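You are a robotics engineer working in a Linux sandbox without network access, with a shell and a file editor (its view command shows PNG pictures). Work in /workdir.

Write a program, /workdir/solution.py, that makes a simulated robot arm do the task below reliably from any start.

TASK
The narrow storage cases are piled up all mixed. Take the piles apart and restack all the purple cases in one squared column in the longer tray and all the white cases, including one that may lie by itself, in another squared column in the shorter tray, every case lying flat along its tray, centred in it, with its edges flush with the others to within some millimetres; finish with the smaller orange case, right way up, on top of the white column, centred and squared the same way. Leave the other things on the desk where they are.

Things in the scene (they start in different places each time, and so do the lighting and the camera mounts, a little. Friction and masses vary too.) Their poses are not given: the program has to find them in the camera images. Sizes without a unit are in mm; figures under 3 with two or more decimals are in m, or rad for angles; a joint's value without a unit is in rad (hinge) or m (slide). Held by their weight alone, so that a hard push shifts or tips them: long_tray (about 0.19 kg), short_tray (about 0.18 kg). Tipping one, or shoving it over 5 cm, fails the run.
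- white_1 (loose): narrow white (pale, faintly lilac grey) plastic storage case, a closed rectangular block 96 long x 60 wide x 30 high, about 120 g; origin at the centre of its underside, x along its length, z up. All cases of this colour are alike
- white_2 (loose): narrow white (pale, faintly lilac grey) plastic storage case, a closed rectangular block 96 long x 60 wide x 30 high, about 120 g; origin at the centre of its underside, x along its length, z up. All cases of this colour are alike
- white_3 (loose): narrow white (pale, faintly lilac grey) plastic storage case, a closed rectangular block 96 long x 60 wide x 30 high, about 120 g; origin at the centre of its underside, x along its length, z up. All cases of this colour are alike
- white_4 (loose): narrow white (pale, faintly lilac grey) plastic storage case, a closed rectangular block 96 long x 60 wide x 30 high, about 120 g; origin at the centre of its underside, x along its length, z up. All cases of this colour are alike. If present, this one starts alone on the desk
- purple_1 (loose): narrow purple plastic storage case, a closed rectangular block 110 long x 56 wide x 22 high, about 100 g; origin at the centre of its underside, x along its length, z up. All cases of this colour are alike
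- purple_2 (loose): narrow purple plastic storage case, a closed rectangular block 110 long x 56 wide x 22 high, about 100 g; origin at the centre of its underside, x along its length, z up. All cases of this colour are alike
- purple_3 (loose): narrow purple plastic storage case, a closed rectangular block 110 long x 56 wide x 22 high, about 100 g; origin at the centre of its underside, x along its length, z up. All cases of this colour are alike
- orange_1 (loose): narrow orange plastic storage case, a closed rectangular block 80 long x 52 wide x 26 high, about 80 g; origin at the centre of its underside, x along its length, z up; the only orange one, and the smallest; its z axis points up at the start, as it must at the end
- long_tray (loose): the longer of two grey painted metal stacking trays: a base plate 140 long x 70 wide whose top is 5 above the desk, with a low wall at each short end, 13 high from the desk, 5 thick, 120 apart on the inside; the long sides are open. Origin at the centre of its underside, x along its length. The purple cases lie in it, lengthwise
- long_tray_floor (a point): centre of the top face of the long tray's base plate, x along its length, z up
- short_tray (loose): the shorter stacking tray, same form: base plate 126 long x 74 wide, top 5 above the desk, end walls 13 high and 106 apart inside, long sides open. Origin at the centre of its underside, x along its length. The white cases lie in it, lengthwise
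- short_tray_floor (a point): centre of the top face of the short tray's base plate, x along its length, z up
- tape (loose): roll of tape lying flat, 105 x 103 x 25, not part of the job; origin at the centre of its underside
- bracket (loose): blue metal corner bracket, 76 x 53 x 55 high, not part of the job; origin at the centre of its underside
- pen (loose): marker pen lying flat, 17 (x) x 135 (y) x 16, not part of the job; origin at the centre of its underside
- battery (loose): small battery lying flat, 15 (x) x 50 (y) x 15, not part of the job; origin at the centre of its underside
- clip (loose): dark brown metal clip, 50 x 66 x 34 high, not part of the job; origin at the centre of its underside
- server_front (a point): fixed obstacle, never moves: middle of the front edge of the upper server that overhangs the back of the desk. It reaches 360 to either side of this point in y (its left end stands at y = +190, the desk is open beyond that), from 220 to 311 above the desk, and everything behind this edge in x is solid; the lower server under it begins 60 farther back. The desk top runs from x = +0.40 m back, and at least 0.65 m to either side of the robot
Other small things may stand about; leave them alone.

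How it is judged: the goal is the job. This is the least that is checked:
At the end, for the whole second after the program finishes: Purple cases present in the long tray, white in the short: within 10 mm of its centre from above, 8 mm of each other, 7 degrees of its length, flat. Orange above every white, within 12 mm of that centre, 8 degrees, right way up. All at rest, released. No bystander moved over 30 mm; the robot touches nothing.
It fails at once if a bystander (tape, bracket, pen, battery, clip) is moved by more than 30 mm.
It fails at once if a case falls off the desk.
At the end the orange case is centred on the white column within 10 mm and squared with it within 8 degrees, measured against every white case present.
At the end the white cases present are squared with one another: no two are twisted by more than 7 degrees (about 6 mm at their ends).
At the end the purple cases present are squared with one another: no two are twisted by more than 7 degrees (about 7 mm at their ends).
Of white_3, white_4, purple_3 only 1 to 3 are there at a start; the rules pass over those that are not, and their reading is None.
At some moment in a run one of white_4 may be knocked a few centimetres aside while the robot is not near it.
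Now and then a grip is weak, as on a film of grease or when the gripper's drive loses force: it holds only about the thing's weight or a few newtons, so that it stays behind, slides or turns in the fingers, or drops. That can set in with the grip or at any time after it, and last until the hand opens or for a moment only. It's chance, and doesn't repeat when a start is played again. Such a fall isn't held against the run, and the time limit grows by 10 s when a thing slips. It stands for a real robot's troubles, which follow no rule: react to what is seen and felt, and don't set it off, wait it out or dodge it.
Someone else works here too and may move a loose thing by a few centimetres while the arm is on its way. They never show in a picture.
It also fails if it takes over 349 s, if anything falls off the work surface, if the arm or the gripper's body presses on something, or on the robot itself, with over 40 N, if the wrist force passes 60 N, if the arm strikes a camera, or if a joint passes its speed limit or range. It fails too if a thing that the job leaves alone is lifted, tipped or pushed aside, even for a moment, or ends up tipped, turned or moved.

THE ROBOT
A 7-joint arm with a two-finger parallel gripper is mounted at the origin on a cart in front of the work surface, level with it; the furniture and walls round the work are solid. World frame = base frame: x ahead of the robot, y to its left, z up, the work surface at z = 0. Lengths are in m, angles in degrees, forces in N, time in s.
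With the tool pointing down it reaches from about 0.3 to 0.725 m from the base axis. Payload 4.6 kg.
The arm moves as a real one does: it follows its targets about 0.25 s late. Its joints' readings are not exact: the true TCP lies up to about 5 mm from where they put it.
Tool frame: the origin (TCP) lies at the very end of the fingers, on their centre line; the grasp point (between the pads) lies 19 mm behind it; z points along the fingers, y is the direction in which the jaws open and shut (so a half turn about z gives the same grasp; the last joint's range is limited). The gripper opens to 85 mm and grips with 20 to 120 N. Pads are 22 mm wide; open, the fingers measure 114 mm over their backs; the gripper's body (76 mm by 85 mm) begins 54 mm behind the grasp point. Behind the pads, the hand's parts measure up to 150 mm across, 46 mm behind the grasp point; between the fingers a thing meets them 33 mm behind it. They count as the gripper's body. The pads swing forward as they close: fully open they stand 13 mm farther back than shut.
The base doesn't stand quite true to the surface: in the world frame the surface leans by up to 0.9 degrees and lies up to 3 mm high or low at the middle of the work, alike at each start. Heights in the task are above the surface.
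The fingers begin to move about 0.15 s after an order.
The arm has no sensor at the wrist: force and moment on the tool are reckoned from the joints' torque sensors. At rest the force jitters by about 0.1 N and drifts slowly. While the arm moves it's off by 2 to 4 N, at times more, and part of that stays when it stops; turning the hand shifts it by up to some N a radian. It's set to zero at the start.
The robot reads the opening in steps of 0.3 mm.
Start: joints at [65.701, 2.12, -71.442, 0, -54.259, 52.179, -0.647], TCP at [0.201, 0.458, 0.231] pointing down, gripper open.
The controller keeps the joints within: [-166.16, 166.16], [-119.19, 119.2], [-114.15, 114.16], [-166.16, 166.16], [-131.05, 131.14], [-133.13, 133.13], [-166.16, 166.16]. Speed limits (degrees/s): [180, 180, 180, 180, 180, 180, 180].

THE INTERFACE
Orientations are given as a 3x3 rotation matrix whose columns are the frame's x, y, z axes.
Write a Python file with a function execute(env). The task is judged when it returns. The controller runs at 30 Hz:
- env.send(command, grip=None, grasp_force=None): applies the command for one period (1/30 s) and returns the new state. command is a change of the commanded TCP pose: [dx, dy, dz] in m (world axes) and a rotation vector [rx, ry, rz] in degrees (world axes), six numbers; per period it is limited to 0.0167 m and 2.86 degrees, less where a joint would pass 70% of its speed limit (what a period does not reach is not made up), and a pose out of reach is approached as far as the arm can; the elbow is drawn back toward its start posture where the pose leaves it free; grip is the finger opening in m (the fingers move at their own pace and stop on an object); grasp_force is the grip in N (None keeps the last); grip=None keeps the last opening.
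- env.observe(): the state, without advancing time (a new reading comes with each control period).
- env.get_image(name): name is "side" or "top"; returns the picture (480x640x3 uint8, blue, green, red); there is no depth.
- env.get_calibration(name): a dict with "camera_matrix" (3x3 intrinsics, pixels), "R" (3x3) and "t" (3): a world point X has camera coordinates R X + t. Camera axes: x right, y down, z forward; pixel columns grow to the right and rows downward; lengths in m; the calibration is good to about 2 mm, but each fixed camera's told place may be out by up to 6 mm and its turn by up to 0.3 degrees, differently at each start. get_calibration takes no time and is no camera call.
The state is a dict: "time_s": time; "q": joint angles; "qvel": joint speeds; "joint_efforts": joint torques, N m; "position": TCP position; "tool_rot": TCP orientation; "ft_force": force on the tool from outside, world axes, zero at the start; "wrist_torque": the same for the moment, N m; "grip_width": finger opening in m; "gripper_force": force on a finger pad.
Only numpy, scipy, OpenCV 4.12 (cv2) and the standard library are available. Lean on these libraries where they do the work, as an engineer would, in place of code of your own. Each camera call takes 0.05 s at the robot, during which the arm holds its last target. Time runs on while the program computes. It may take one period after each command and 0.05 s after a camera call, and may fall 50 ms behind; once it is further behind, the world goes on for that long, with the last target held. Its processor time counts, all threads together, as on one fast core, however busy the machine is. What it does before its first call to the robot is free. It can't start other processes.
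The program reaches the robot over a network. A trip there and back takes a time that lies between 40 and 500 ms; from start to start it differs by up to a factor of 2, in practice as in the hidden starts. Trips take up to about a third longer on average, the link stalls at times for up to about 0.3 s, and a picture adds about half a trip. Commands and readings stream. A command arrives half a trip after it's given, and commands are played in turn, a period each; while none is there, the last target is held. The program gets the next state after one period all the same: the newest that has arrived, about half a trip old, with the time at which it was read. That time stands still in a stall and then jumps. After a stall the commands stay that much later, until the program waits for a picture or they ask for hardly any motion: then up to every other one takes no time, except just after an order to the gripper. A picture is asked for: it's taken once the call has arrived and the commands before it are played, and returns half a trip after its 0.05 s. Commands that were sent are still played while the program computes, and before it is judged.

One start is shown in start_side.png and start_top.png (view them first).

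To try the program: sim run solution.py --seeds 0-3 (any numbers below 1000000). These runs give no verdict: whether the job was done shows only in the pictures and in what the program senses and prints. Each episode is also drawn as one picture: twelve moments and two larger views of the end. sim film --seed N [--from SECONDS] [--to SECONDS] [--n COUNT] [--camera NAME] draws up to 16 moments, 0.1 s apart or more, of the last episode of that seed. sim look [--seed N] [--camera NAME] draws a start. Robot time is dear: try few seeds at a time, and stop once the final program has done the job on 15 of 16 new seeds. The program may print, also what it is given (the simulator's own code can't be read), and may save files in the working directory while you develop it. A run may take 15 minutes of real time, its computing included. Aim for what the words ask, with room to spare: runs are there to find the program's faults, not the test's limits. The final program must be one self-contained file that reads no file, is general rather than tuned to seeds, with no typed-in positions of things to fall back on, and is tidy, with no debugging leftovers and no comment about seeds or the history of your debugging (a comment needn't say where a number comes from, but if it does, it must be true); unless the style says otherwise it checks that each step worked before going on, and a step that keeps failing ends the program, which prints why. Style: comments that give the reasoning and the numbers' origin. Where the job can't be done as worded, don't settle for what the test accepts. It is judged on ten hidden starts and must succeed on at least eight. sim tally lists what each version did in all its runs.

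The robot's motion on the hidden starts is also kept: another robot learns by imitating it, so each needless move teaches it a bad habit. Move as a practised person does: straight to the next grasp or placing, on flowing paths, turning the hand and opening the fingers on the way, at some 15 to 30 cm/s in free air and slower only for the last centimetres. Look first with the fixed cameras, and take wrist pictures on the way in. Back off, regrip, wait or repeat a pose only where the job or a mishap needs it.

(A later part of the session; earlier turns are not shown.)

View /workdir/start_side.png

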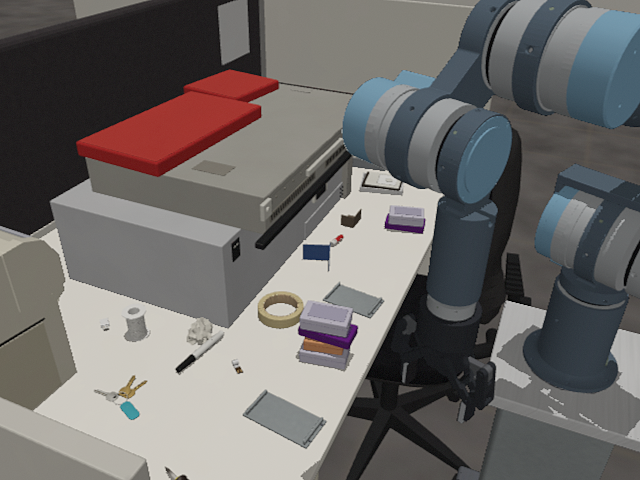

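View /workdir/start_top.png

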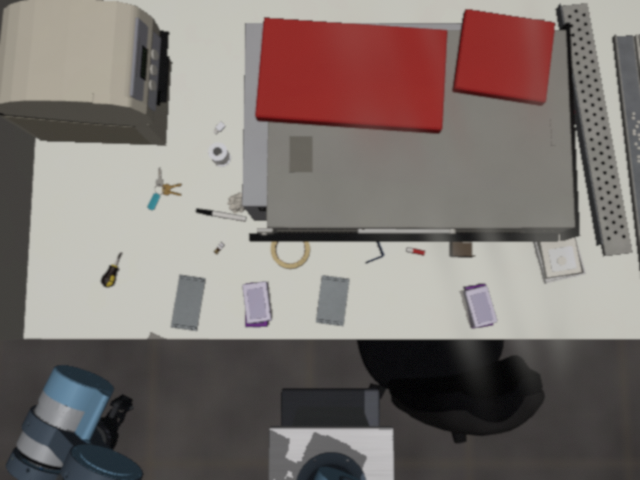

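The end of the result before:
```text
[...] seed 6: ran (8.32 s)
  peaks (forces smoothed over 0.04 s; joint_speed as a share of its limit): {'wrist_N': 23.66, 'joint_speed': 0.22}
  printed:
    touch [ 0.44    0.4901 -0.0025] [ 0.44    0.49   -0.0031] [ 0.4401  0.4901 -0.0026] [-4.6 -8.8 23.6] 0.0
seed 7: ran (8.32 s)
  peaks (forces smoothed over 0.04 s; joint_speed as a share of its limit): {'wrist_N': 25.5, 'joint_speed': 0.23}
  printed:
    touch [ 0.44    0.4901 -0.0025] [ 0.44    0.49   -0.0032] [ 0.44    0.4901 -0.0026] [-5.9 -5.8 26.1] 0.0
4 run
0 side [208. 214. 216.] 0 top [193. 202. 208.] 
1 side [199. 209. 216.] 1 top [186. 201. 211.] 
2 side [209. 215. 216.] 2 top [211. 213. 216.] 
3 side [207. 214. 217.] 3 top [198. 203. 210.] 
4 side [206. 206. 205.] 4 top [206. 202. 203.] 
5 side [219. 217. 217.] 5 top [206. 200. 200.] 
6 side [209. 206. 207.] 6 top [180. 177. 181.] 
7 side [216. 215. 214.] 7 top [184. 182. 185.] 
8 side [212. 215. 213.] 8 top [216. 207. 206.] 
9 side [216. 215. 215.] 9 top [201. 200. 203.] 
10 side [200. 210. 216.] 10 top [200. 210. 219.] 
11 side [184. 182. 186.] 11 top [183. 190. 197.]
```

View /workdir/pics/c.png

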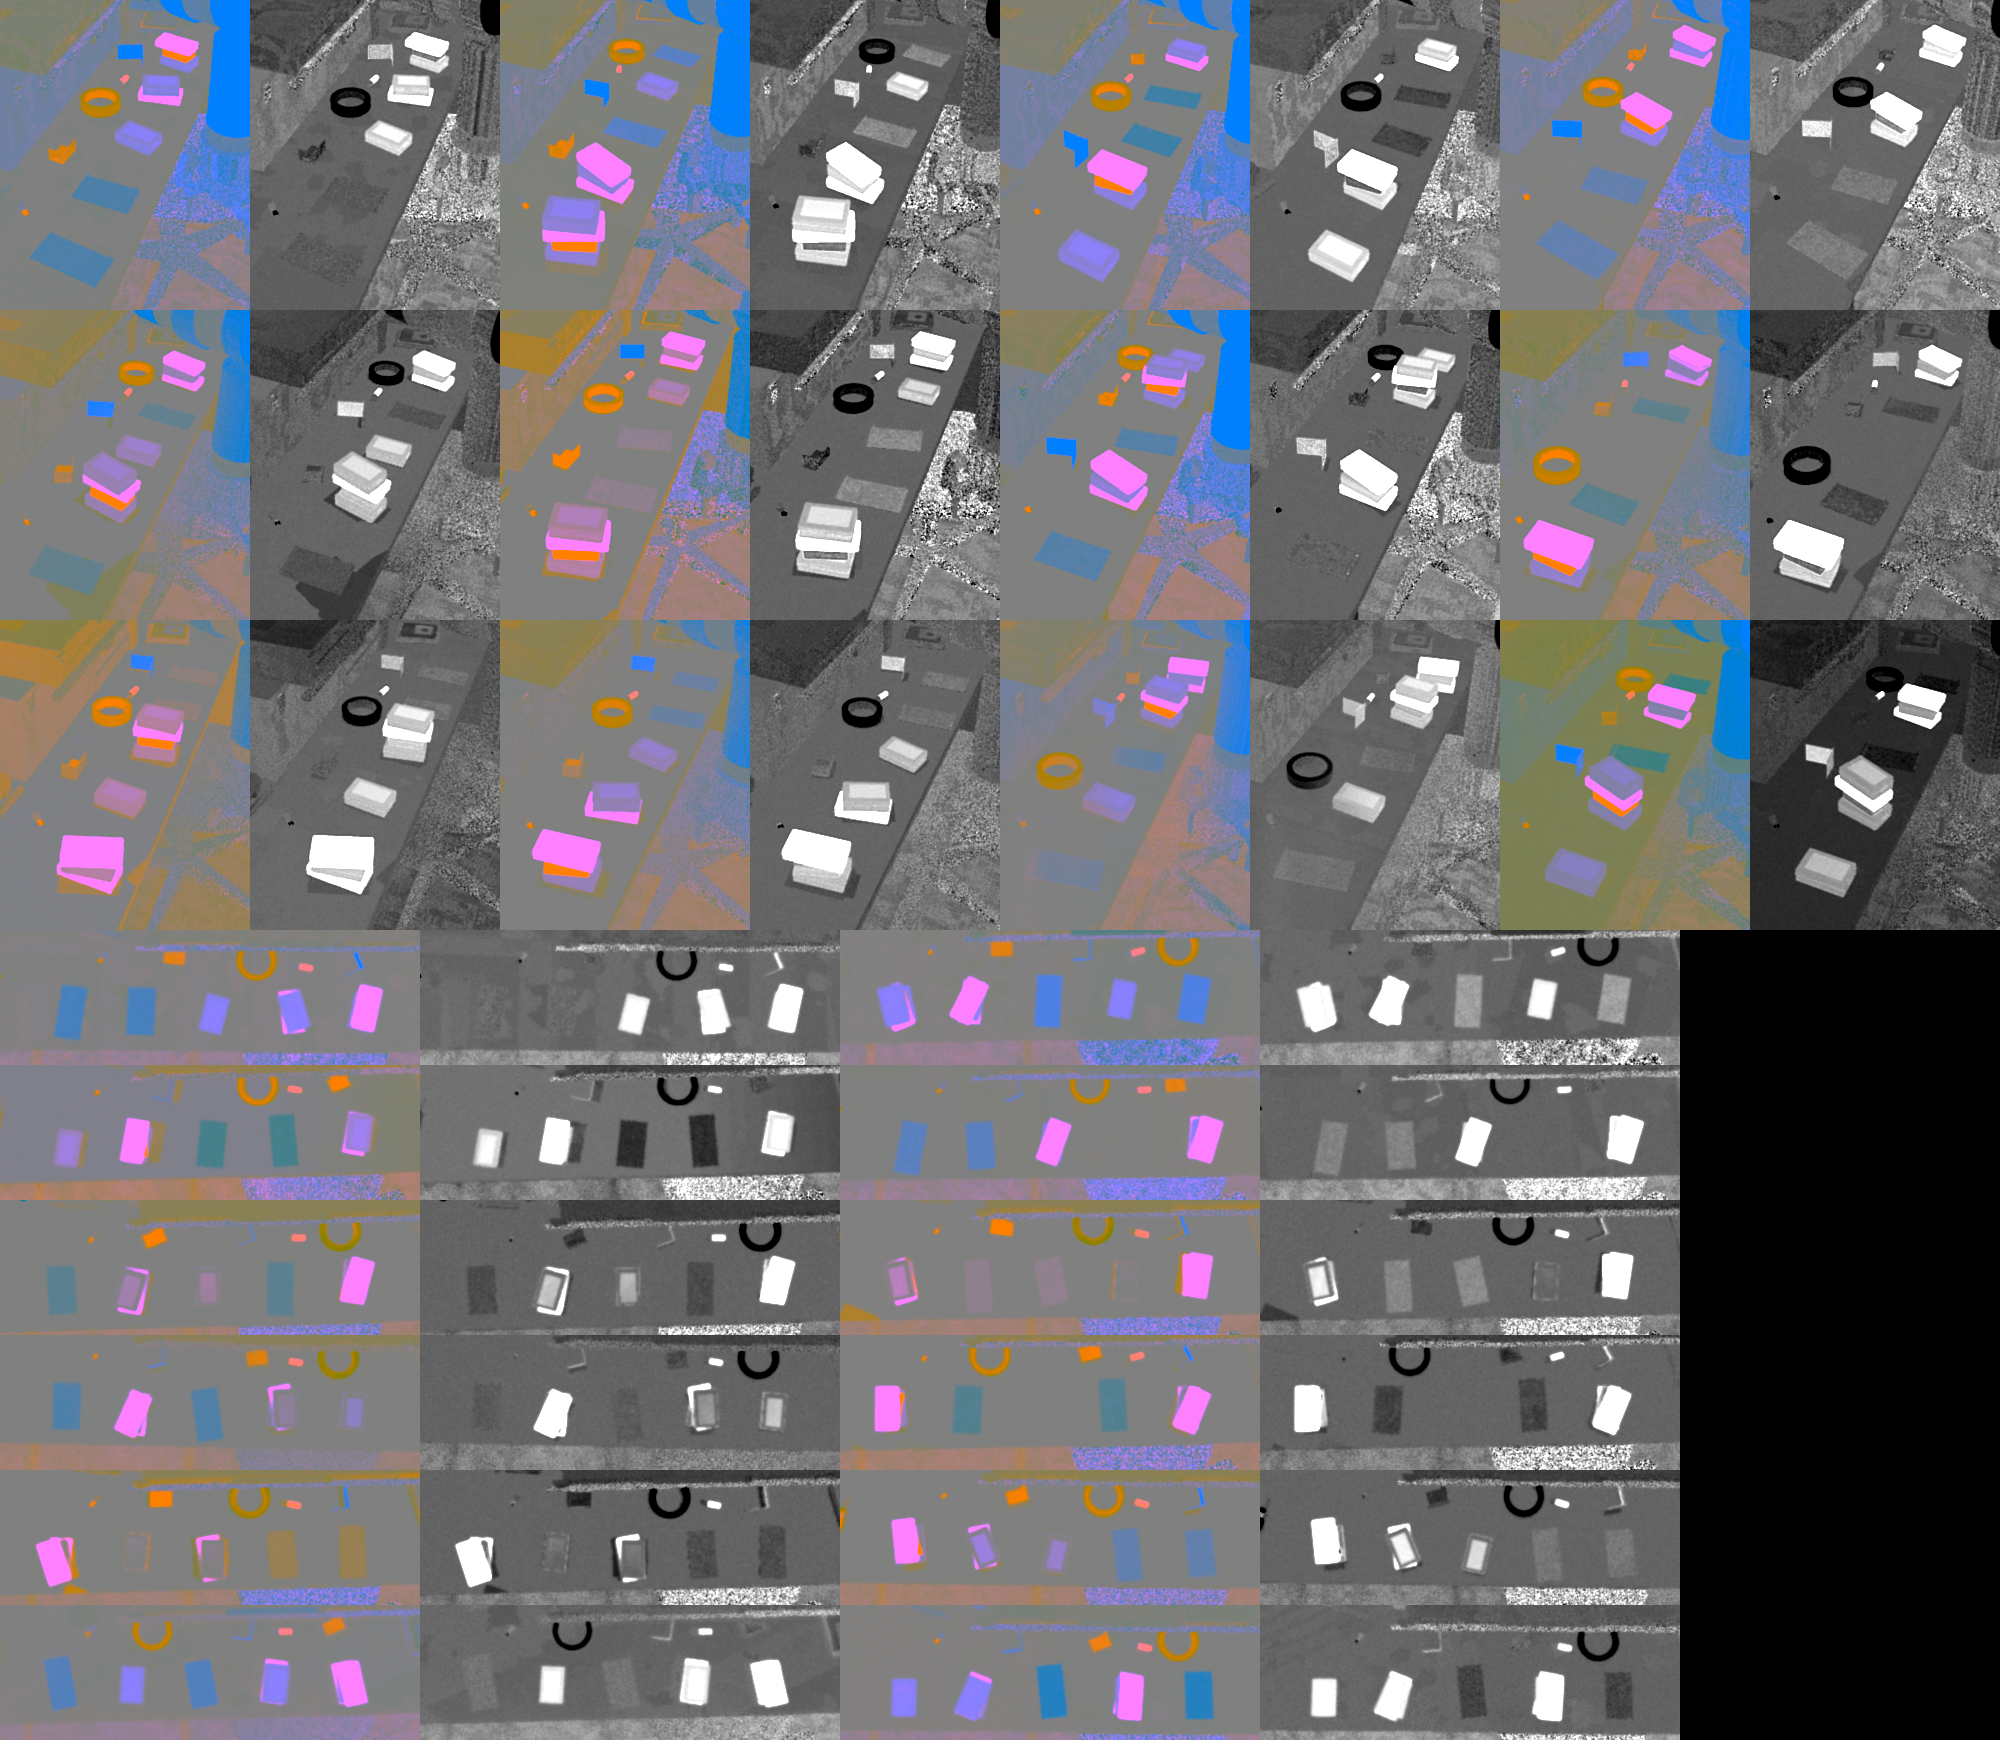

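```bash
cd /workdir; mkdir -p dev; cat > dev/vision.py <<'E'
import itertools
from dataclasses import dataclass
from functools import lru_cache

import cv2
import numpy as np
from scipy.linalg import block_diag
from scipy.ndimage import gaussian_filter1d, maximum_filter
from scipy.spatial import ConvexHull
from scipy.spatial.transform import Rotation

cv2.setNumThreads(1)    # all threads' time is charged, so more of them gain nothing

# ---------------------------------------------------------------- the things

# Length, width, height, from the task. A tray is modelled by its base plate.
SIZE = {"white": (0.096, 0.060, 0.030), "purple": (0.110, 0.056, 0.022),
        "orange": (0.080, 0.052, 0.026),
        "long tray": (0.140, 0.070, 0.005), "short tray": (0.126, 0.074, 0.005)}
CASES = ("white", "purple", "orange")
TRAY_FOR = {"white": "short tray", "orange": "short tray", "purple": "long tray"}
EDGE_RADIUS = 0.003     # the cases' edges are rounded; read off enlarged pictures
LABEL = (0.74, 0.66)    # the darker label's share of a lid's length and width, likewise

# The stretch of desk that is searched: from its front edge (task) to the foot of the
# lower server, and as far sideways as the hand reaches there.
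DESK_X, DESK_Y = (0.40, 0.66), (-0.54, 0.54)
TALLEST = 0.16          # tray, four white cases and the orange one make 151 mm
NUDGE = 0.05            # someone may move a thing "a few centimetres"

# All geometry is done in the desk frame: the base frame, leaned and lowered so that the
# desk top is z = 0. The lean is alike at each start; it was measured by touching the desk.
DESK_LEAN = Rotation.from_rotvec([0.0087, -0.007, 0.0]).as_matrix()
DESK_ORIGIN_FOR_ARM = np.array([0.0, 0.0, -0.0089])
DESK_ORIGIN_FOR_CAMERAS = np.array([0.0, 0.0, -0.006])

UP = np.array([0.0, 0.0, 1.0])
CORNERS = np.array(list(itertools.product((-0.5, 0.5), repeat=3)))


def spin(angle):
    """Rotation about the vertical."""
    c, s = np.cos(angle), np.sin(angle)
    return np.array([[c, -s, 0.0], [s, c, 0.0], [0.0, 0.0, 1.0]])


def rotation(vector):
    return Rotation.from_rotvec(vector).as_matrix()


def half_turn(angle):
    """An angle folded into +-90 degrees: boxes and grasps repeat every half turn."""
    return (angle + np.pi / 2) % np.pi - np.pi / 2


def ramp(x, low, high):
    return np.clip((x - low) / (high - low), 0.0, 1.0)


@dataclass(eq=False)
class Box:
    """A case, a tray or a part of the hand: its centre and its axes in the desk frame."""
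    kind: str
    centre: np.ndarray
    axes: np.ndarray
    size: tuple = None

    def __post_init__(self):
        self.size = self.size or SIZE[self.kind]

    @property
    def corners(self):
        return self.centre + (CORNERS * self.size) @ self.axes.T

    def extent(self, direction):
        """Half the box's size along a direction."""
        return np.abs(direction @ self.axes) @ self.size / 2

    @property
    def top(self):
        return self.centre[2] + self.extent(UP)

    @property
    def bottom(self):
        return self.centre[2] - self.extent(UP)

    @property
    def yaw(self):
        return half_turn(np.arctan2(self.axes[1, 0], self.axes[0, 0]))

    @property
    def tilt(self):
        return np.arccos(min(abs(self.axes[2, 2]), 1.0))

    def moved(self, shift=(0, 0, 0), turn=np.eye(3), pivot=None):
        pivot = self.centre if pivot is None else pivot
        return Box(self.kind, pivot + turn @ (self.centre - pivot) + shift,
                   turn @ self.axes, self.size)

    def take_pose(self, other):
        self.centre, self.axes = other.centre, other.axes

    def overlap(self, other):
        """The share of the smaller footprint that the two boxes have in common."""
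        a, b = (cv2.convexHull(np.float32(1000 * box.corners[:, :2])) for box in (self, other))
        return cv2.intersectConvexConvex(a, b)[0] / min(cv2.contourArea(a), cv2.contourArea(b))

    def hides(self, other, eye):
        """Whether this box is the nearer one where the two overlap in a view from above."""
        if self.bottom > other.top - 0.004:
            return True
        if other.bottom > self.top - 0.004:
            return False
        return np.linalg.norm(self.centre - eye) < np.linalg.norm(other.centre - eye)


def flat_box(kind, x, y, bottom, yaw):
    return Box(kind, np.array([x, y, bottom + SIZE[kind][2] / 2]), spin(yaw))


@lru_cache(maxsize=None)
def edge_samples(kind):
    """Points every 4 mm along a box's edges and its label, in the box's own frame.

    Each row holds the point (on the axis of the edge's rounding), the edge's direction
    and the normals of the two faces that meet there.
    """
    half, unit = np.array(SIZE[kind]) / 2, np.eye(3)
    core = half - (EDGE_RADIUS if kind in CASES else 0.0)
    rows = []

    def add(middle, axis, reach, first, second):
        for s in np.linspace(-reach, reach, int(reach / 0.002) + 2)[1:-1]:
            rows.append((middle + s * unit[axis], unit[axis], first, second))

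    for axis in range(3):
        i, j = (axis + 1) % 3, (axis + 2) % 3
        for a, b in itertools.product((-1, 1), repeat=2):
            add((a * unit[i] + b * unit[j]) * core, axis, core[axis], a * unit[i], b * unit[j])
    if kind in CASES:
        label = half[:2] * LABEL
        for axis, sign in itertools.product((0, 1), (-1, 1)):
            add(sign * label[1 - axis] * unit[1 - axis] + core[2] * UP, axis, label[axis], UP, UP)
    return np.array(rows).transpose(1, 0, 2)


# ---------------------------------------------------------------- pictures

class Camera:
    """A fixed camera in the desk frame; pixels count from the corner of the desk's window."""

    def __init__(self, name, calibration):
        self.name = name
        self.matrix = np.array(calibration["camera_matrix"], float)
        turn, shift = np.array(calibration["R"]), np.array(calibration["t"])
        self.axes = DESK_LEAN.T @ turn.T
        self.centre = DESK_LEAN.T @ (-turn.T @ shift - DESK_ORIGIN_FOR_CAMERAS)
        self.told = Box("camera", self.centre, self.axes, (0, 0, 0))
        space = itertools.product((DESK_X[0] - 0.04, DESK_X[1]), DESK_Y, (0.0, TALLEST + 0.04))
        pixels = self.project(np.array(list(space)))
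        low = np.maximum(pixels.min(0), 0).astype(int)
        high = pixels.max(0).astype(int)
        self.window = np.s_[low[1]:high[1], low[0]:high[0]]
        self.matrix[:2, 2] -= low

    def project(self, points):
        rays = (points - self.centre) @ self.axes @ self.matrix.T
        return rays[..., :2] / rays[..., 2:]

    def unproject(self, pixel, height):
        ray = self.axes @ np.linalg.solve(self.matrix, [*pixel, 1.0])
        return self.centre + ray * (height - self.centre[2]) / ray[2]

    def edges(self, box):
        """The box's edges that face this camera: points, pixels, pixel normals, weights."""
        core, along, first, second = edge_samples(box.kind) @ box.axes.T
        sight = self.centre - box.centre - core
        faces = ((first * sight).sum(1) > 0).astype(int) + ((second * sight).sum(1) > 0)
        # A tray's only clear edges are its outline; its creases lie within two pixels of it.
        keep = faces > 0 if box.kind in CASES else faces == 1
        core, along, sight, outline = core[keep], along[keep], sight[keep], faces[keep] == 1
        out = (first + second)[keep]
        # On the outline the sight line grazes the rounding; a crease shows at its middle.
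        grazing = np.cross(along, sight)
        grazing *= np.sign((grazing * out).sum(1))[:, None]
        out = np.where(outline[:, None], grazing, out)
        radius = EDGE_RADIUS if box.kind in CASES else 0.0
        points = box.centre + core + radius * out / np.linalg.norm(out, axis=1)[:, None]
        pixels = self.project(points)
        step = self.project(points + 0.004 * along) - pixels
        length = np.linalg.norm(step, axis=1) + 1e-9
        normals = step[:, ::-1] * (1, -1) / length[:, None]
        return points, pixels, normals, length * np.where(outline, 1.0, 0.5)


def sample(image, pixels, mode=cv2.INTER_LINEAR):
    return cv2.remap(image, np.float32(pixels), None, mode)


class View:
    """One picture, turned into evidence for edges and for each kind's colour."""

    def __init__(self, camera, image, hand=()):
        self.camera, self.hand = camera, list(hand)
        image = np.float32(image[camera.window])
        self.shape = image.shape[:2]

        # Most of the strip is bare desk, which gives the light's colour and strength.
        grid = np.mgrid[DESK_X[0] + 0.01:DESK_X[1] - 0.08:0.02, -0.45:0.45:0.02, 0:1]
        desk = sample(image, camera.project(grid.reshape(3, 1, -1).transpose(1, 2, 0)))[0]
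        desk = np.median(desk[desk[:, 1] >= np.median(desk[:, 1])], axis=0)
        blue, green, red = (plane / level for plane, level in zip(cv2.split(image), desk))

        # Edges. Colour counts for more than brightness, as shadows have next to none.
        xx = xy = yy = 0.0
        for plane in (green, 2.5 * (blue - green), 2.5 * (red - green)):
            gx, gy = (cv2.Sobel(plane, -1, *order, scale=1 / 8) for order in ((1, 0), (0, 1)))
            xx, xy, yy = xx + gx * gx, xy + gx * gy, yy + gy * gy
        self.gradient = cv2.merge([xx, xy, yy])
        # Doubled-angle form, levelled off at a few times the pixel noise, so that a faint
        # white-on-white edge counts nearly as much as a purple one.
        level = xx + yy + 0.014 ** 2
        self.direction = [(xx - yy) / level, 2 * xy / level]

        # Colours, as log ratios to green, which shade leaves alone. In sample pictures the
        # two ratios added up to under 0.05 on desk and trays and to 0.07-0.2 on white cases.
        blue, green, red = (cv2.GaussianBlur(p, (3, 3), 0.6) + 0.05 for p in (blue, green, red))
        u, v = cv2.log(blue / green), cv2.log(red / green)
        purple = ramp(np.minimum(u, 1.3 * v), 0.15, 0.35) * ramp(blue, 0.14, 0.2)
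        orange = ramp(np.minimum(-u, v), 0.1, 0.25) * ramp(red, 0.3, 0.4)
        plain = ramp(np.maximum(abs(u), abs(v)), 0.3, 0.2) * ramp(green, 0.25, 0.33)
        white = plain * ramp(u + v, 0.04, 0.085)
        grey = plain * ramp(u + v, 0.11, 0.06) * ramp(green, 0.97, 0.87)
        self.colour = {"purple": purple, "orange": orange, "white": white,
                       "long tray": grey, "short tray": grey}
        # In strong light a white lid looks just like the desk: that says little against it.
        self.glare = ramp(green, 0.97, 1.02)

    def evidence(self, kind):
        """For each pixel, from -1 (not this kind's colour) to +1."""
        colour = self.colour[kind]
        return colour - (1 - colour) * (1 - 0.8 * self.glare if kind == "white" else 1)

    def silhouette(self, boxes, grow=0):
        mask = np.zeros(self.shape, np.uint8)
        for box in boxes:
            paint(mask, self.camera.project(box.corners), 1)
        return cv2.dilate(mask, None, iterations=grow) if grow else mask

    def cover(self, box, scene):
        """The pixels in which the hand or another thing would hide the box."""
        return self.silhouette([other for other in (*scene, *self.hand) if other is not box
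                                and other.hides(box, self.camera.centre)])

    def visible_edges(self, box, cover):
        edges = self.camera.edges(box)
        shown = sample(1 - cover, edges[1][None], cv2.INTER_NEAREST)[0] > 0
        return [part[shown] for part in edges]

    def agreement(self, box, scene):
        """How well the picture bears a box out: (share visible, colour, edges), each 0 to 1."""
        cover, whole = self.cover(box, scene), self.silhouette([box])
        _, pixels, normals, weights = self.visible_edges(box, cover)
        shown = whole > cover
        if len(pixels) < 5 or not shown.any():
            return 0.0, 0.0, 0.0
        seen = np.stack([sample(plane, pixels[None])[0] for plane in self.direction], 1)
        return (shown.sum() / whole.sum(), self.colour[box.kind][shown].mean(),
                np.average((seen * doubled(normals)).sum(1), weights=weights))

    def match(self, box, fixed, moving, shifts):
        """Scores of the box's picture for a set of pixel shifts.

        The `fixed` cover stays where it is in the picture; the `moving` boxes go along.
        """
        corners = self.camera.project(box.corners)
        low = np.floor(corners.min(0)).astype(int) - 1
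        size = np.ceil(corners.max(0)).astype(int) + 2 - low
        template = np.zeros((size[1], size[0], 3), np.float32)
        # Weighted so that the box's area and its edges count about the same.
        paint(template, corners - low, (0, 0, 0.15))
        _, pixels, normals, weights = self.camera.edges(box)
        column, row = np.rint(pixels - low).astype(int).T
        np.add.at(template[..., :2], (row, column), doubled(normals) * weights[:, None])
        for other in moving:
            if other is not box and other.hides(box, self.camera.centre):
                paint(template, self.camera.project(other.corners) - low, (0, 0, 0))
        first = shifts.min(0)
        origin = np.float32(np.c_[np.eye(2), -(low + first)])
        patch = cv2.warpAffine(fixed, origin, tuple(size + shifts.max(0) - first),
                               flags=cv2.INTER_NEAREST)
        scores = cv2.matchTemplate(patch, template, cv2.TM_CCORR)
        return scores[shifts[:, 1] - first[1], shifts[:, 0] - first[0]]

    def features(self, box, scene):
        """Edge and colour evidence for the box, with nothing where others would hide it."""
        if box.kind not in self.stacked:
            self.stacked[box.kind] = cv2.merge([*self.direction, self.evidence(box.kind)])
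        return cv2.copyTo(self.stacked[box.kind], 1 - self.cover(box, scene))

    def edge_errors(self, box, cover, reach):
        """Seek the picture's edge across each of the box's, within about `reach` pixels.

        Returns the points, the pixels gained per metre that a point moves, the pixels
        to go, and a weight.
        """
        points, pixels, normals, weights = self.visible_edges(box, cover)
        if not len(points):
            return points, points, weights, weights
        offsets = np.linspace(-3, 3, 25)
        line = sample(self.gradient, pixels[:, None] + offsets[:, None] * normals[:, None],
                      cv2.INTER_CUBIC)
        nx, ny = normals.T
        slope = np.sqrt(np.maximum(np.einsum("pok,pk->po", line,
                                             np.c_[nx * nx, 2 * nx * ny, ny * ny]), 0))
        peaks = np.zeros_like(slope, bool)
        peaks[:, 1:-1] = (slope[:, 1:-1] >= slope[:, :-2]) & (slope[:, 1:-1] > slope[:, 2:])
        merit = peaks * np.sqrt(slope) * np.exp(-0.5 * (offsets / reach) ** 2)
        best = merit.argmax(1)
        errors, strength = offsets[best], (peaks * slope)[np.arange(len(best)), best]
        gains = np.stack([((self.camera.project(points + 0.001 * axis) - pixels) * normals).sum(1)
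                          for axis in np.eye(3)], 1) / 0.001
        weights = weights * strength / (strength + 0.02) / (1 + (errors / (0.6 * reach)) ** 2)
        return points, gains, errors, weights


def paint(image, corners, value):
    """Fill the convex hull of some points, to a sixteenth of a pixel."""
    cv2.fillConvexPoly(image, cv2.convexHull(np.int32(np.rint(16 * corners))), value, shift=4)


def doubled(normals):
    nx, ny = normals.T
    return np.c_[nx * nx - ny * ny, 2 * nx * ny]


# ---------------------------------------------------------------- fitting boxes to pictures

def spread(reach, step):
    count = int(round(reach / step))
    return step * np.arange(-count, count + 1)


def search(group, views, scene, reach, turn, rise=0.0):
    """Try a group of boxes, as one body, over a grid of shifts and turns (degrees).

    Returns the best score, the boxes at that pose, and the score for leaving them be.
    """
    pivot = np.mean([box.centre for box in group], axis=0)
    others = [box for box in scene if box not in group]
    grid = np.stack(np.meshgrid(spread(reach, 0.002), spread(reach, 0.002),
                                spread(rise, 0.002)), -1).reshape(-1, 3)
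    angles = np.radians(spread(turn, 5))
    poses = [[box.moved(turn=spin(angle), pivot=pivot) for box in group] for angle in angles]
    scores = np.zeros((len(angles), len(grid)))
    for view, (k, box) in itertools.product(views, enumerate(group)):
        project = view.camera.project
        shifts = np.rint(project(box.centre + grid) - project(box.centre)).astype(int)
        features = view.features(box, others)
        for score, pose in zip(scores, poses):
            score += view.match(pose[k], features, pose, shifts)
    # Neighbouring grid points tie where they round to the same pixel: take the nearest.
    scores -= 50 * np.linalg.norm(grid, axis=1)
    a, g = np.unravel_index(scores.argmax(), scores.shape)
    near = np.linalg.norm(grid, axis=1) < 0.003
    return scores[a, g], [box.moved(grid[g]) for box in poses[a]], scores[len(angles) // 2, near].max()


def leeway(x, y, z=0.0, roll=0.0, pitch=0.0, yaw=0.0):
    """How far a pose may be expected to be off, in metres and degrees; 0 locks it."""
    return np.maximum([x, y, z, *np.radians([roll, pitch, yaw])], 1e-6)


LYING = leeway(0.005, 0.005, yaw=5)
FREE = leeway(0.01, 0.01, 0.01, 15, 15, 10)
# The task allows a camera's told pose 6 mm and 0.3 degrees at most: about half as a rule.
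MOUNTED = leeway(0.003, 0.003, 0.003, 0.15, 0.15, 0.15)


def refine(boxes, views, scene, freedom=LYING, cameras=False, frame=np.eye(3), priors=None):
    """Pull the boxes' edges onto the pictures' edges (robust Gauss-Newton with priors).

    `freedom` is given along the axes of `frame`. With `cameras` their poses are fitted too.
    """
    parts = list(boxes) + [view.camera for view in views] * cameras
    priors = (priors or [box.moved() for box in boxes]) + [v.camera.told for v in views] * cameras
    both = block_diag(frame, frame)
    stiffness = block_diag(*[both / freedom ** 2 @ both.T] * len(boxes),
                           *[np.diag(MOUNTED ** -2)] * (len(parts) - len(boxes)))
    covers = {(box, view): view.cover(box, scene) for box in boxes for view in views}
    for reach in (2.0, 1.5, 1.2, 1.0):
        drift = np.concatenate([(*(part.centre - prior.centre),
                                 *Rotation.from_matrix(part.axes @ prior.axes.T).as_rotvec())
                                for part, prior in zip(parts, priors)])
        normal, pull = stiffness.copy(), -stiffness @ drift
        for (box, view), cover in covers.items():
            points, gains, errors, weights = view.edge_errors(box, cover, reach)
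            jacobian = np.zeros((len(points), len(parts), 6))
            for part, sign in [(box, 1)] + [(view.camera, -1)] * cameras:
                jacobian[:, parts.index(part)] = sign * np.c_[gains, np.cross(points - part.centre, gains)]
            jacobian = jacobian.reshape(len(points), 6 * len(parts))
            # The errors along an edge are alike, so a pixel of it is trusted to 1.4 pixels only.
            normal += 0.5 * (jacobian.T * weights) @ jacobian
            pull += 0.5 * (jacobian.T * weights) @ errors
        for part, step in zip(parts, np.linalg.solve(normal, pull).reshape(-1, 6)):
            part.centre, part.axes = part.centre + step[:3], rotation(step[3:]) @ part.axes


def proposals(view, kind, axes, count):
    """The likeliest places in the top picture for a box of this kind, at any turn."""
    camera = view.camera
    height = 0.06 if kind in CASES else 0.005    # piles' heights change the scale by only 4 %
    box = Box(kind, np.array([camera.centre[0], camera.centre[1], height]), axes)
    box.centre[2] -= box.extent(UP)
    rows, columns = view.shape
    middle = camera.project(box.centre + box.extent(UP) * UP)
    pixels = np.stack(np.meshgrid(np.arange(columns), np.arange(rows)), -1).reshape(-1, 2)
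    features, shifts = view.features(box, []), pixels - np.rint(middle).astype(int)
    angles = np.radians(np.arange(-90, 90, 7.5))
    scores = np.array([view.match(box.moved(turn=spin(angle)), features, [], shifts)
                       for angle in angles])
    best = scores.max(0).reshape(rows, columns)
    peaks = np.flatnonzero(best == maximum_filter(best, 21))
    found = []
    for peak in peaks[np.argsort(-best.flat[peaks])]:
        x, y, _ = camera.unproject(pixels[peak], height)
        if DESK_X[0] < x < DESK_X[1] and DESK_Y[0] < y < DESK_Y[1] and len(found) < count:
            found.append((best.flat[peak], pixels[peak], spin(angles[scores[:, peak].argmax()]) @ axes))
    return found
E
sed -i 's/        self.glare = ramp(green, 0.97, 1.02)/&\n        self.stacked = {}/' dev/vision.py
cat > dev/t1.py <<'E'
import pickle,time,sys
from vision import *
np.set_printoptions(suppress=True,precision=3,linewidth=200)
for i in range(12):
    d=pickle.load(open(f'../data/s{i}.pk','rb'))
    t=time.process_time()
    top,side=[View(Camera(n,d['c'+n]),d[n][0]) for n in('top','side')]
    t1=time.process_time()
    print('seed',i,top.shape,side.shape,round(t1-t,3))
    for k in SIZE:
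        print('  ',k,[(int(s),top.camera.unproject(p,.03)[:2].round(2).tolist()) for s,p,a in proposals(top,k,np.eye(3),5)])
    print(time.process_time()-t1)
E
cd dev; OMP_NUM_THREADS=1 python3 t1.py
```

```text
seed 0 (133, 478) (343, 327) 0.01
   white [(263, [0.48, -0.2]), (256, [0.47, 0.01]), (19, [0.49, -0.32]), (14, [0.41, -0.35]), (13, [0.59, 0.03])]
   purple [(287, [0.49, -0.38]), (-18, [0.48, -0.2]), (-38, [0.47, 0.01]), (-80, [0.47, 0.2]), (-81, [0.61, -0.2])]
   orange [(-3, [0.47, 0.01]), (-7, [0.47, -0.2]), (-17, [0.5, -0.39]), (-34, [0.61, -0.11]), (-44, [0.45, 0.19])]
   long tray [(371, [0.48, 0.37]), (281, [0.49, 0.19]), (-73, [0.45, 0.01]), (-89, [0.5, -0.38]), (-91, [0.49, -0.0])]
   short tray [(348, [0.48, 0.19]), (326, [0.48, 0.37]), (-50, [0.49, -0.38]), (-87, [0.48, 0.0]), (-93, [0.48, -0.2])]
1.4168623349999998
seed 1 (141, 478) (347, 317) 0.006
   white [(277, [0.47, 0.4]), (255, [0.47, -0.18]), (28, [0.45, 0.16]), (13, [0.41, -0.08]), (12, [0.58, 0.04])]
   purple [(279, [0.47, 0.21]), (-7, [0.46, 0.4]), (-40, [0.47, -0.18]), (-66, [0.59, -0.33]), (-68, [0.6, -0.05])]
   orange [(-5, [0.47, -0.18]), (-13, [0.46, 0.4]), (-14, [0.49, 0.2]), (-26, [0.6, -0.32]), (-34, [0.59, -0.07])]
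   long tray [(358, [0.47, 0.01]), (291, [0.47, -0.37]), (-40, [0.55, 0.13]), (-77, [0.44, -0.18]), (-80, [0.48, -0.18])]
   short tray [(349, [0.47, -0.37]), (311, [0.46, 0.01]), (-63, [0.46, 0.4]), (-72, [0.48, -0.18]), (-79, [0.47, 0.21])]
1.3787133109999998
seed 2 (143, 470) (345, 318) 0.004
   white [(255, [0.49, -0.38]), (217, [0.46, 0.38]), (17, [0.42, -0.1]), (16, [0.42, -0.27]), (13, [0.5, 0.26])]
   purple [(262, [0.48, 0.2]), (-10, [0.48, -0.38]), (-42, [0.46, 0.38]), (-60, [0.61, -0.12]), (-64, [0.41, -0.38])]
   orange [(-7, [0.48, -0.38]), (-7, [0.46, 0.38]), (-14, [0.49, 0.2]), (-23, [0.61, -0.13]), (-30, [0.61, 0.14])]
   long tray [(348, [0.47, -0.19]), (291, [0.46, 0.0]), (49, [0.46, 0.16]), (15, [0.45, 0.37]), (-22, [0.48, 0.36])]
   short tray [(350, [0.47, 0.0]), (312, [0.46, -0.19]), (95, [0.65, -0.36]), (50, [0.47, 0.16]), (7, [0.45, 0.37])]
1.3644933950000002
seed 3 (136, 471) (347, 336) 0.004
   white [(33, [0.49, -0.34]), (18, [0.47, 0.05]), (17, [0.41, 0.09]), (16, [0.46, -0.0]), (16, [0.43, -0.06])]
   purple [(237, [0.47, -0.4]), (184, [0.47, -0.0]), (-63, [0.6, -0.11]), (-78, [0.47, 0.17]), (-83, [0.6, -0.5])]
   orange [(-11, [0.45, -0.39]), (-12, [0.45, 0.0]), (-22, [0.6, -0.1]), (-44, [0.5, 0.19]), (-46, [0.43, 0.18])]
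   long tray [(347, [0.46, 0.37]), (288, [0.45, 0.19]), (-60, [0.56, -0.32]), (-106, [0.44, -0.38]), (-112, [0.48, -0.39])]
   short tray [(326, [0.46, 0.19]), (311, [0.46, 0.36]), (-82, [0.47, -0.39]), (-104, [0.47, -0.0]), (-121, [0.41, -0.29])]
1.3586026080000009
seed 4 (148, 481) (336, 330) 0.004
   white [(161, [0.46, 0.19]), (96, [0.47, 0.01]), (24, [0.5, -0.32]), (18, [0.4, -0.26]), (14, [0.41, -0.09])]
   purple [(301, [0.47, -0.38]), (-25, [0.46, 0.2]), (-69, [0.47, 0.01]), (-70, [0.59, -0.34]), (-85, [0.47, 0.37])]
   orange [(-14, [0.48, -0.38]), (-21, [0.46, 0.2]), (-25, [0.47, 0.0]), (-25, [0.59, -0.34]), (-34, [0.6, 0.13])]
   long tray [(320, [0.46, -0.18]), (276, [0.48, 0.38]), (-96, [0.48, -0.37]), (-124, [0.49, -0.32]), (-146, [0.49, 0.0])]
   short tray [(342, [0.47, 0.38]), (291, [0.45, -0.18]), (-57, [0.46, 0.19]), (-62, [0.47, -0.37]), (-116, [0.49, -0.32])]
1.4662534019999995
seed 5 (139, 470) (353, 318) 0.004
   white [(167, [0.48, 0.39]), (41, [0.46, -0.2]), (18, [0.41, 0.27]), (18, [0.6, -0.11]), (17, [0.41, 0.1])]
   purple [(285, [0.47, -0.38]), (-12, [0.47, 0.39]), (-60, [0.6, -0.11]), (-65, [0.4, 0.35]), (-74, [0.6, -0.21])]
   orange [(-9, [0.47, 0.39]), (-13, [0.46, -0.38]), (-16, [0.61, 0.13]), (-18, [0.6, -0.11]), (-36, [0.6, -0.3])]
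   long tray [(350, [0.46, 0.19]), (266, [0.46, -0.0]), (-63, [0.49, 0.38]), (-63, [0.45, 0.38]), (-74, [0.45, -0.19])]
   short tray [(320, [0.47, 0.0]), (309, [0.47, 0.19]), (-40, [0.48, 0.38]), (-51, [0.48, -0.36]), (-52, [0.57, -0.52])]
1.3582670170000002
seed 6 (140, 469) (351, 328) 0.004
   white [(112, [0.47, -0.39]), (77, [0.48, -0.2]), (26, [0.44, 0.13]), (15, [0.56, -0.21]), (15, [0.49, 0.24])]
   purple [(210, [0.46, 0.19]), (-31, [0.49, -0.2]), (-59, [0.48, -0.38]), (-65, [0.6, -0.34]), (-72, [0.48, 0.35])]
   orange [(-10, [0.47, 0.19]), (-16, [0.47, -0.38]), (-23, [0.61, -0.34]), (-27, [0.48, -0.2]), (-36, [0.44, 0.36])]
   long tray [(328, [0.46, -0.0]), (276, [0.47, 0.36]), (-62, [0.48, -0.19]), (-62, [0.45, -0.19]), (-83, [0.45, -0.38])]
   short tray [(334, [0.47, 0.36]), (280, [0.46, -0.0]), (-37, [0.47, -0.19]), (-58, [0.44, -0.19]), (-72, [0.46, 0.19])]
1.3800047619999987
seed 7 (140, 480) (341, 343) 0.004
   white [(20, [0.46, 0.33]), (16, [0.49, 0.45]), (12, [0.41, 0.28]), (12, [0.41, 0.1]), (12, [0.6, -0.48])]
   purple [(291, [0.46, -0.39]), (291, [0.48, 0.39]), (-66, [0.6, 0.13]), (-83, [0.47, 0.18]), (-85, [0.61, -0.15])]
   orange [(-14, [0.49, 0.39]), (-14, [0.45, -0.38]), (-17, [0.46, 0.39]), (-27, [0.61, 0.13]), (-41, [0.61, -0.13])]
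   long tray [(348, [0.48, -0.18]), (282, [0.48, 0.19]), (-71, [0.46, -0.36]), (-94, [0.47, 0.37]), (-105, [0.5, -0.33])]
   short tray [(338, [0.48, 0.19]), (307, [0.47, -0.18]), (-38, [0.47, -0.38]), (-56, [0.48, 0.38]), (-67, [0.57, -0.52])]
1.3781149999999993
seed 8 (143, 474) (346, 315) 0.004
   white [(71, [0.45, -0.01]), (48, [0.47, 0.19]), (27, [0.41, -0.29]), (23, [0.6, -0.31]), (19, [0.41, -0.1])]
   purple [(273, [0.46, 0.4]), (-38, [0.46, -0.01]), (-66, [0.6, -0.3]), (-70, [0.47, 0.19]), (-71, [0.6, -0.21])]
   orange [(-12, [0.44, 0.39]), (-13, [0.61, 0.12]), (-27, [0.6, -0.11]), (-36, [0.46, -0.01]), (-38, [0.47, 0.19])]
   long tray [(368, [0.46, -0.37]), (283, [0.45, -0.19]), (-52, [0.56, 0.12]), (-71, [0.56, -0.52]), (-106, [0.5, 0.18])]
   short tray [(327, [0.46, -0.19]), (317, [0.46, -0.37]), (-38, [0.44, -0.02]), (-58, [0.57, -0.52]), (-97, [0.47, 0.19])]
1.2684225439999999
seed 9 (134, 472) (351, 339) 0.004
   white [(162, [0.48, 0.2]), (131, [0.46, 0.01]), (17, [0.42, -0.1]), (17, [0.6, -0.02]), (16, [0.42, -0.27])]
   purple [(286, [0.49, 0.4]), (-23, [0.47, 0.19]), (-47, [0.46, 0.0]), (-71, [0.61, -0.21]), (-72, [0.61, -0.12])]
   orange [(1, [0.47, 0.19]), (-4, [0.46, 0.0]), (-13, [0.51, 0.4]), (-22, [0.61, 0.1]), (-30, [0.61, -0.12])]
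   long tray [(365, [0.46, -0.18]), (290, [0.46, -0.37]), (112, [0.65, 0.12]), (-4, [0.48, 0.38]), (-171, [0.57, 0.26])]
   short tray [(347, [0.47, -0.37]), (321, [0.46, -0.18]), (103, [0.65, 0.12]), (0, [0.48, 0.38]), (-47, [0.48, 0.19])]
1.2413036329999994
seed 10 (142, 469) (343, 326) 0.004
   white [(272, [0.46, -0.19]), (247, [0.47, 0.19]), (14, [0.41, 0.28]), (13, [0.43, -0.44]), (13, [0.43, -0.32])]
   purple [(201, [0.46, -0.39]), (-5, [0.46, -0.19]), (-37, [0.46, 0.19]), (-66, [0.6, -0.07]), (-70, [0.6, 0.13])]
   orange [(-2, [0.46, 0.19]), (-12, [0.46, -0.19]), (-13, [0.47, -0.38]), (-23, [0.6, 0.13]), (-31, [0.6, -0.09])]
   long tray [(365, [0.48, 0.37]), (287, [0.47, 0.01]), (-48, [0.44, -0.16]), (-52, [0.44, -0.12]), (-64, [0.45, -0.37])]
   short tray [(337, [0.46, 0.01]), (317, [0.49, 0.37]), (-40, [0.47, -0.16]), (-49, [0.47, -0.12]), (-49, [0.46, -0.36])]
1.4025564680000002
seed 11 (137, 482) (340, 334) 0.004
   white [(287, [0.45, 0.2]), (266, [0.45, 0.38]), (36, [0.46, -0.14]), (17, [0.42, -0.3]), (15, [0.58, -0.43])]
   purple [(283, [0.46, -0.2]), (2, [0.45, 0.2]), (-25, [0.44, 0.38]), (-68, [0.59, -0.32]), (-72, [0.59, -0.21])]
   orange [(-2, [0.44, 0.38]), (-11, [0.44, 0.2]), (-17, [0.44, -0.2]), (-18, [0.47, -0.2]), (-32, [0.6, -0.33])]
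   long tray [(381, [0.47, -0.0]), (308, [0.47, -0.37]), (170, [0.62, -0.12]), (95, [0.6, -0.32]), (89, [0.6, 0.09])]
   short tray [(353, [0.46, -0.37]), (339, [0.46, -0.0]), (145, [0.61, -0.12]), (102, [0.58, -0.32]), (96, [0.54, 0.05])]
1.39735297
```

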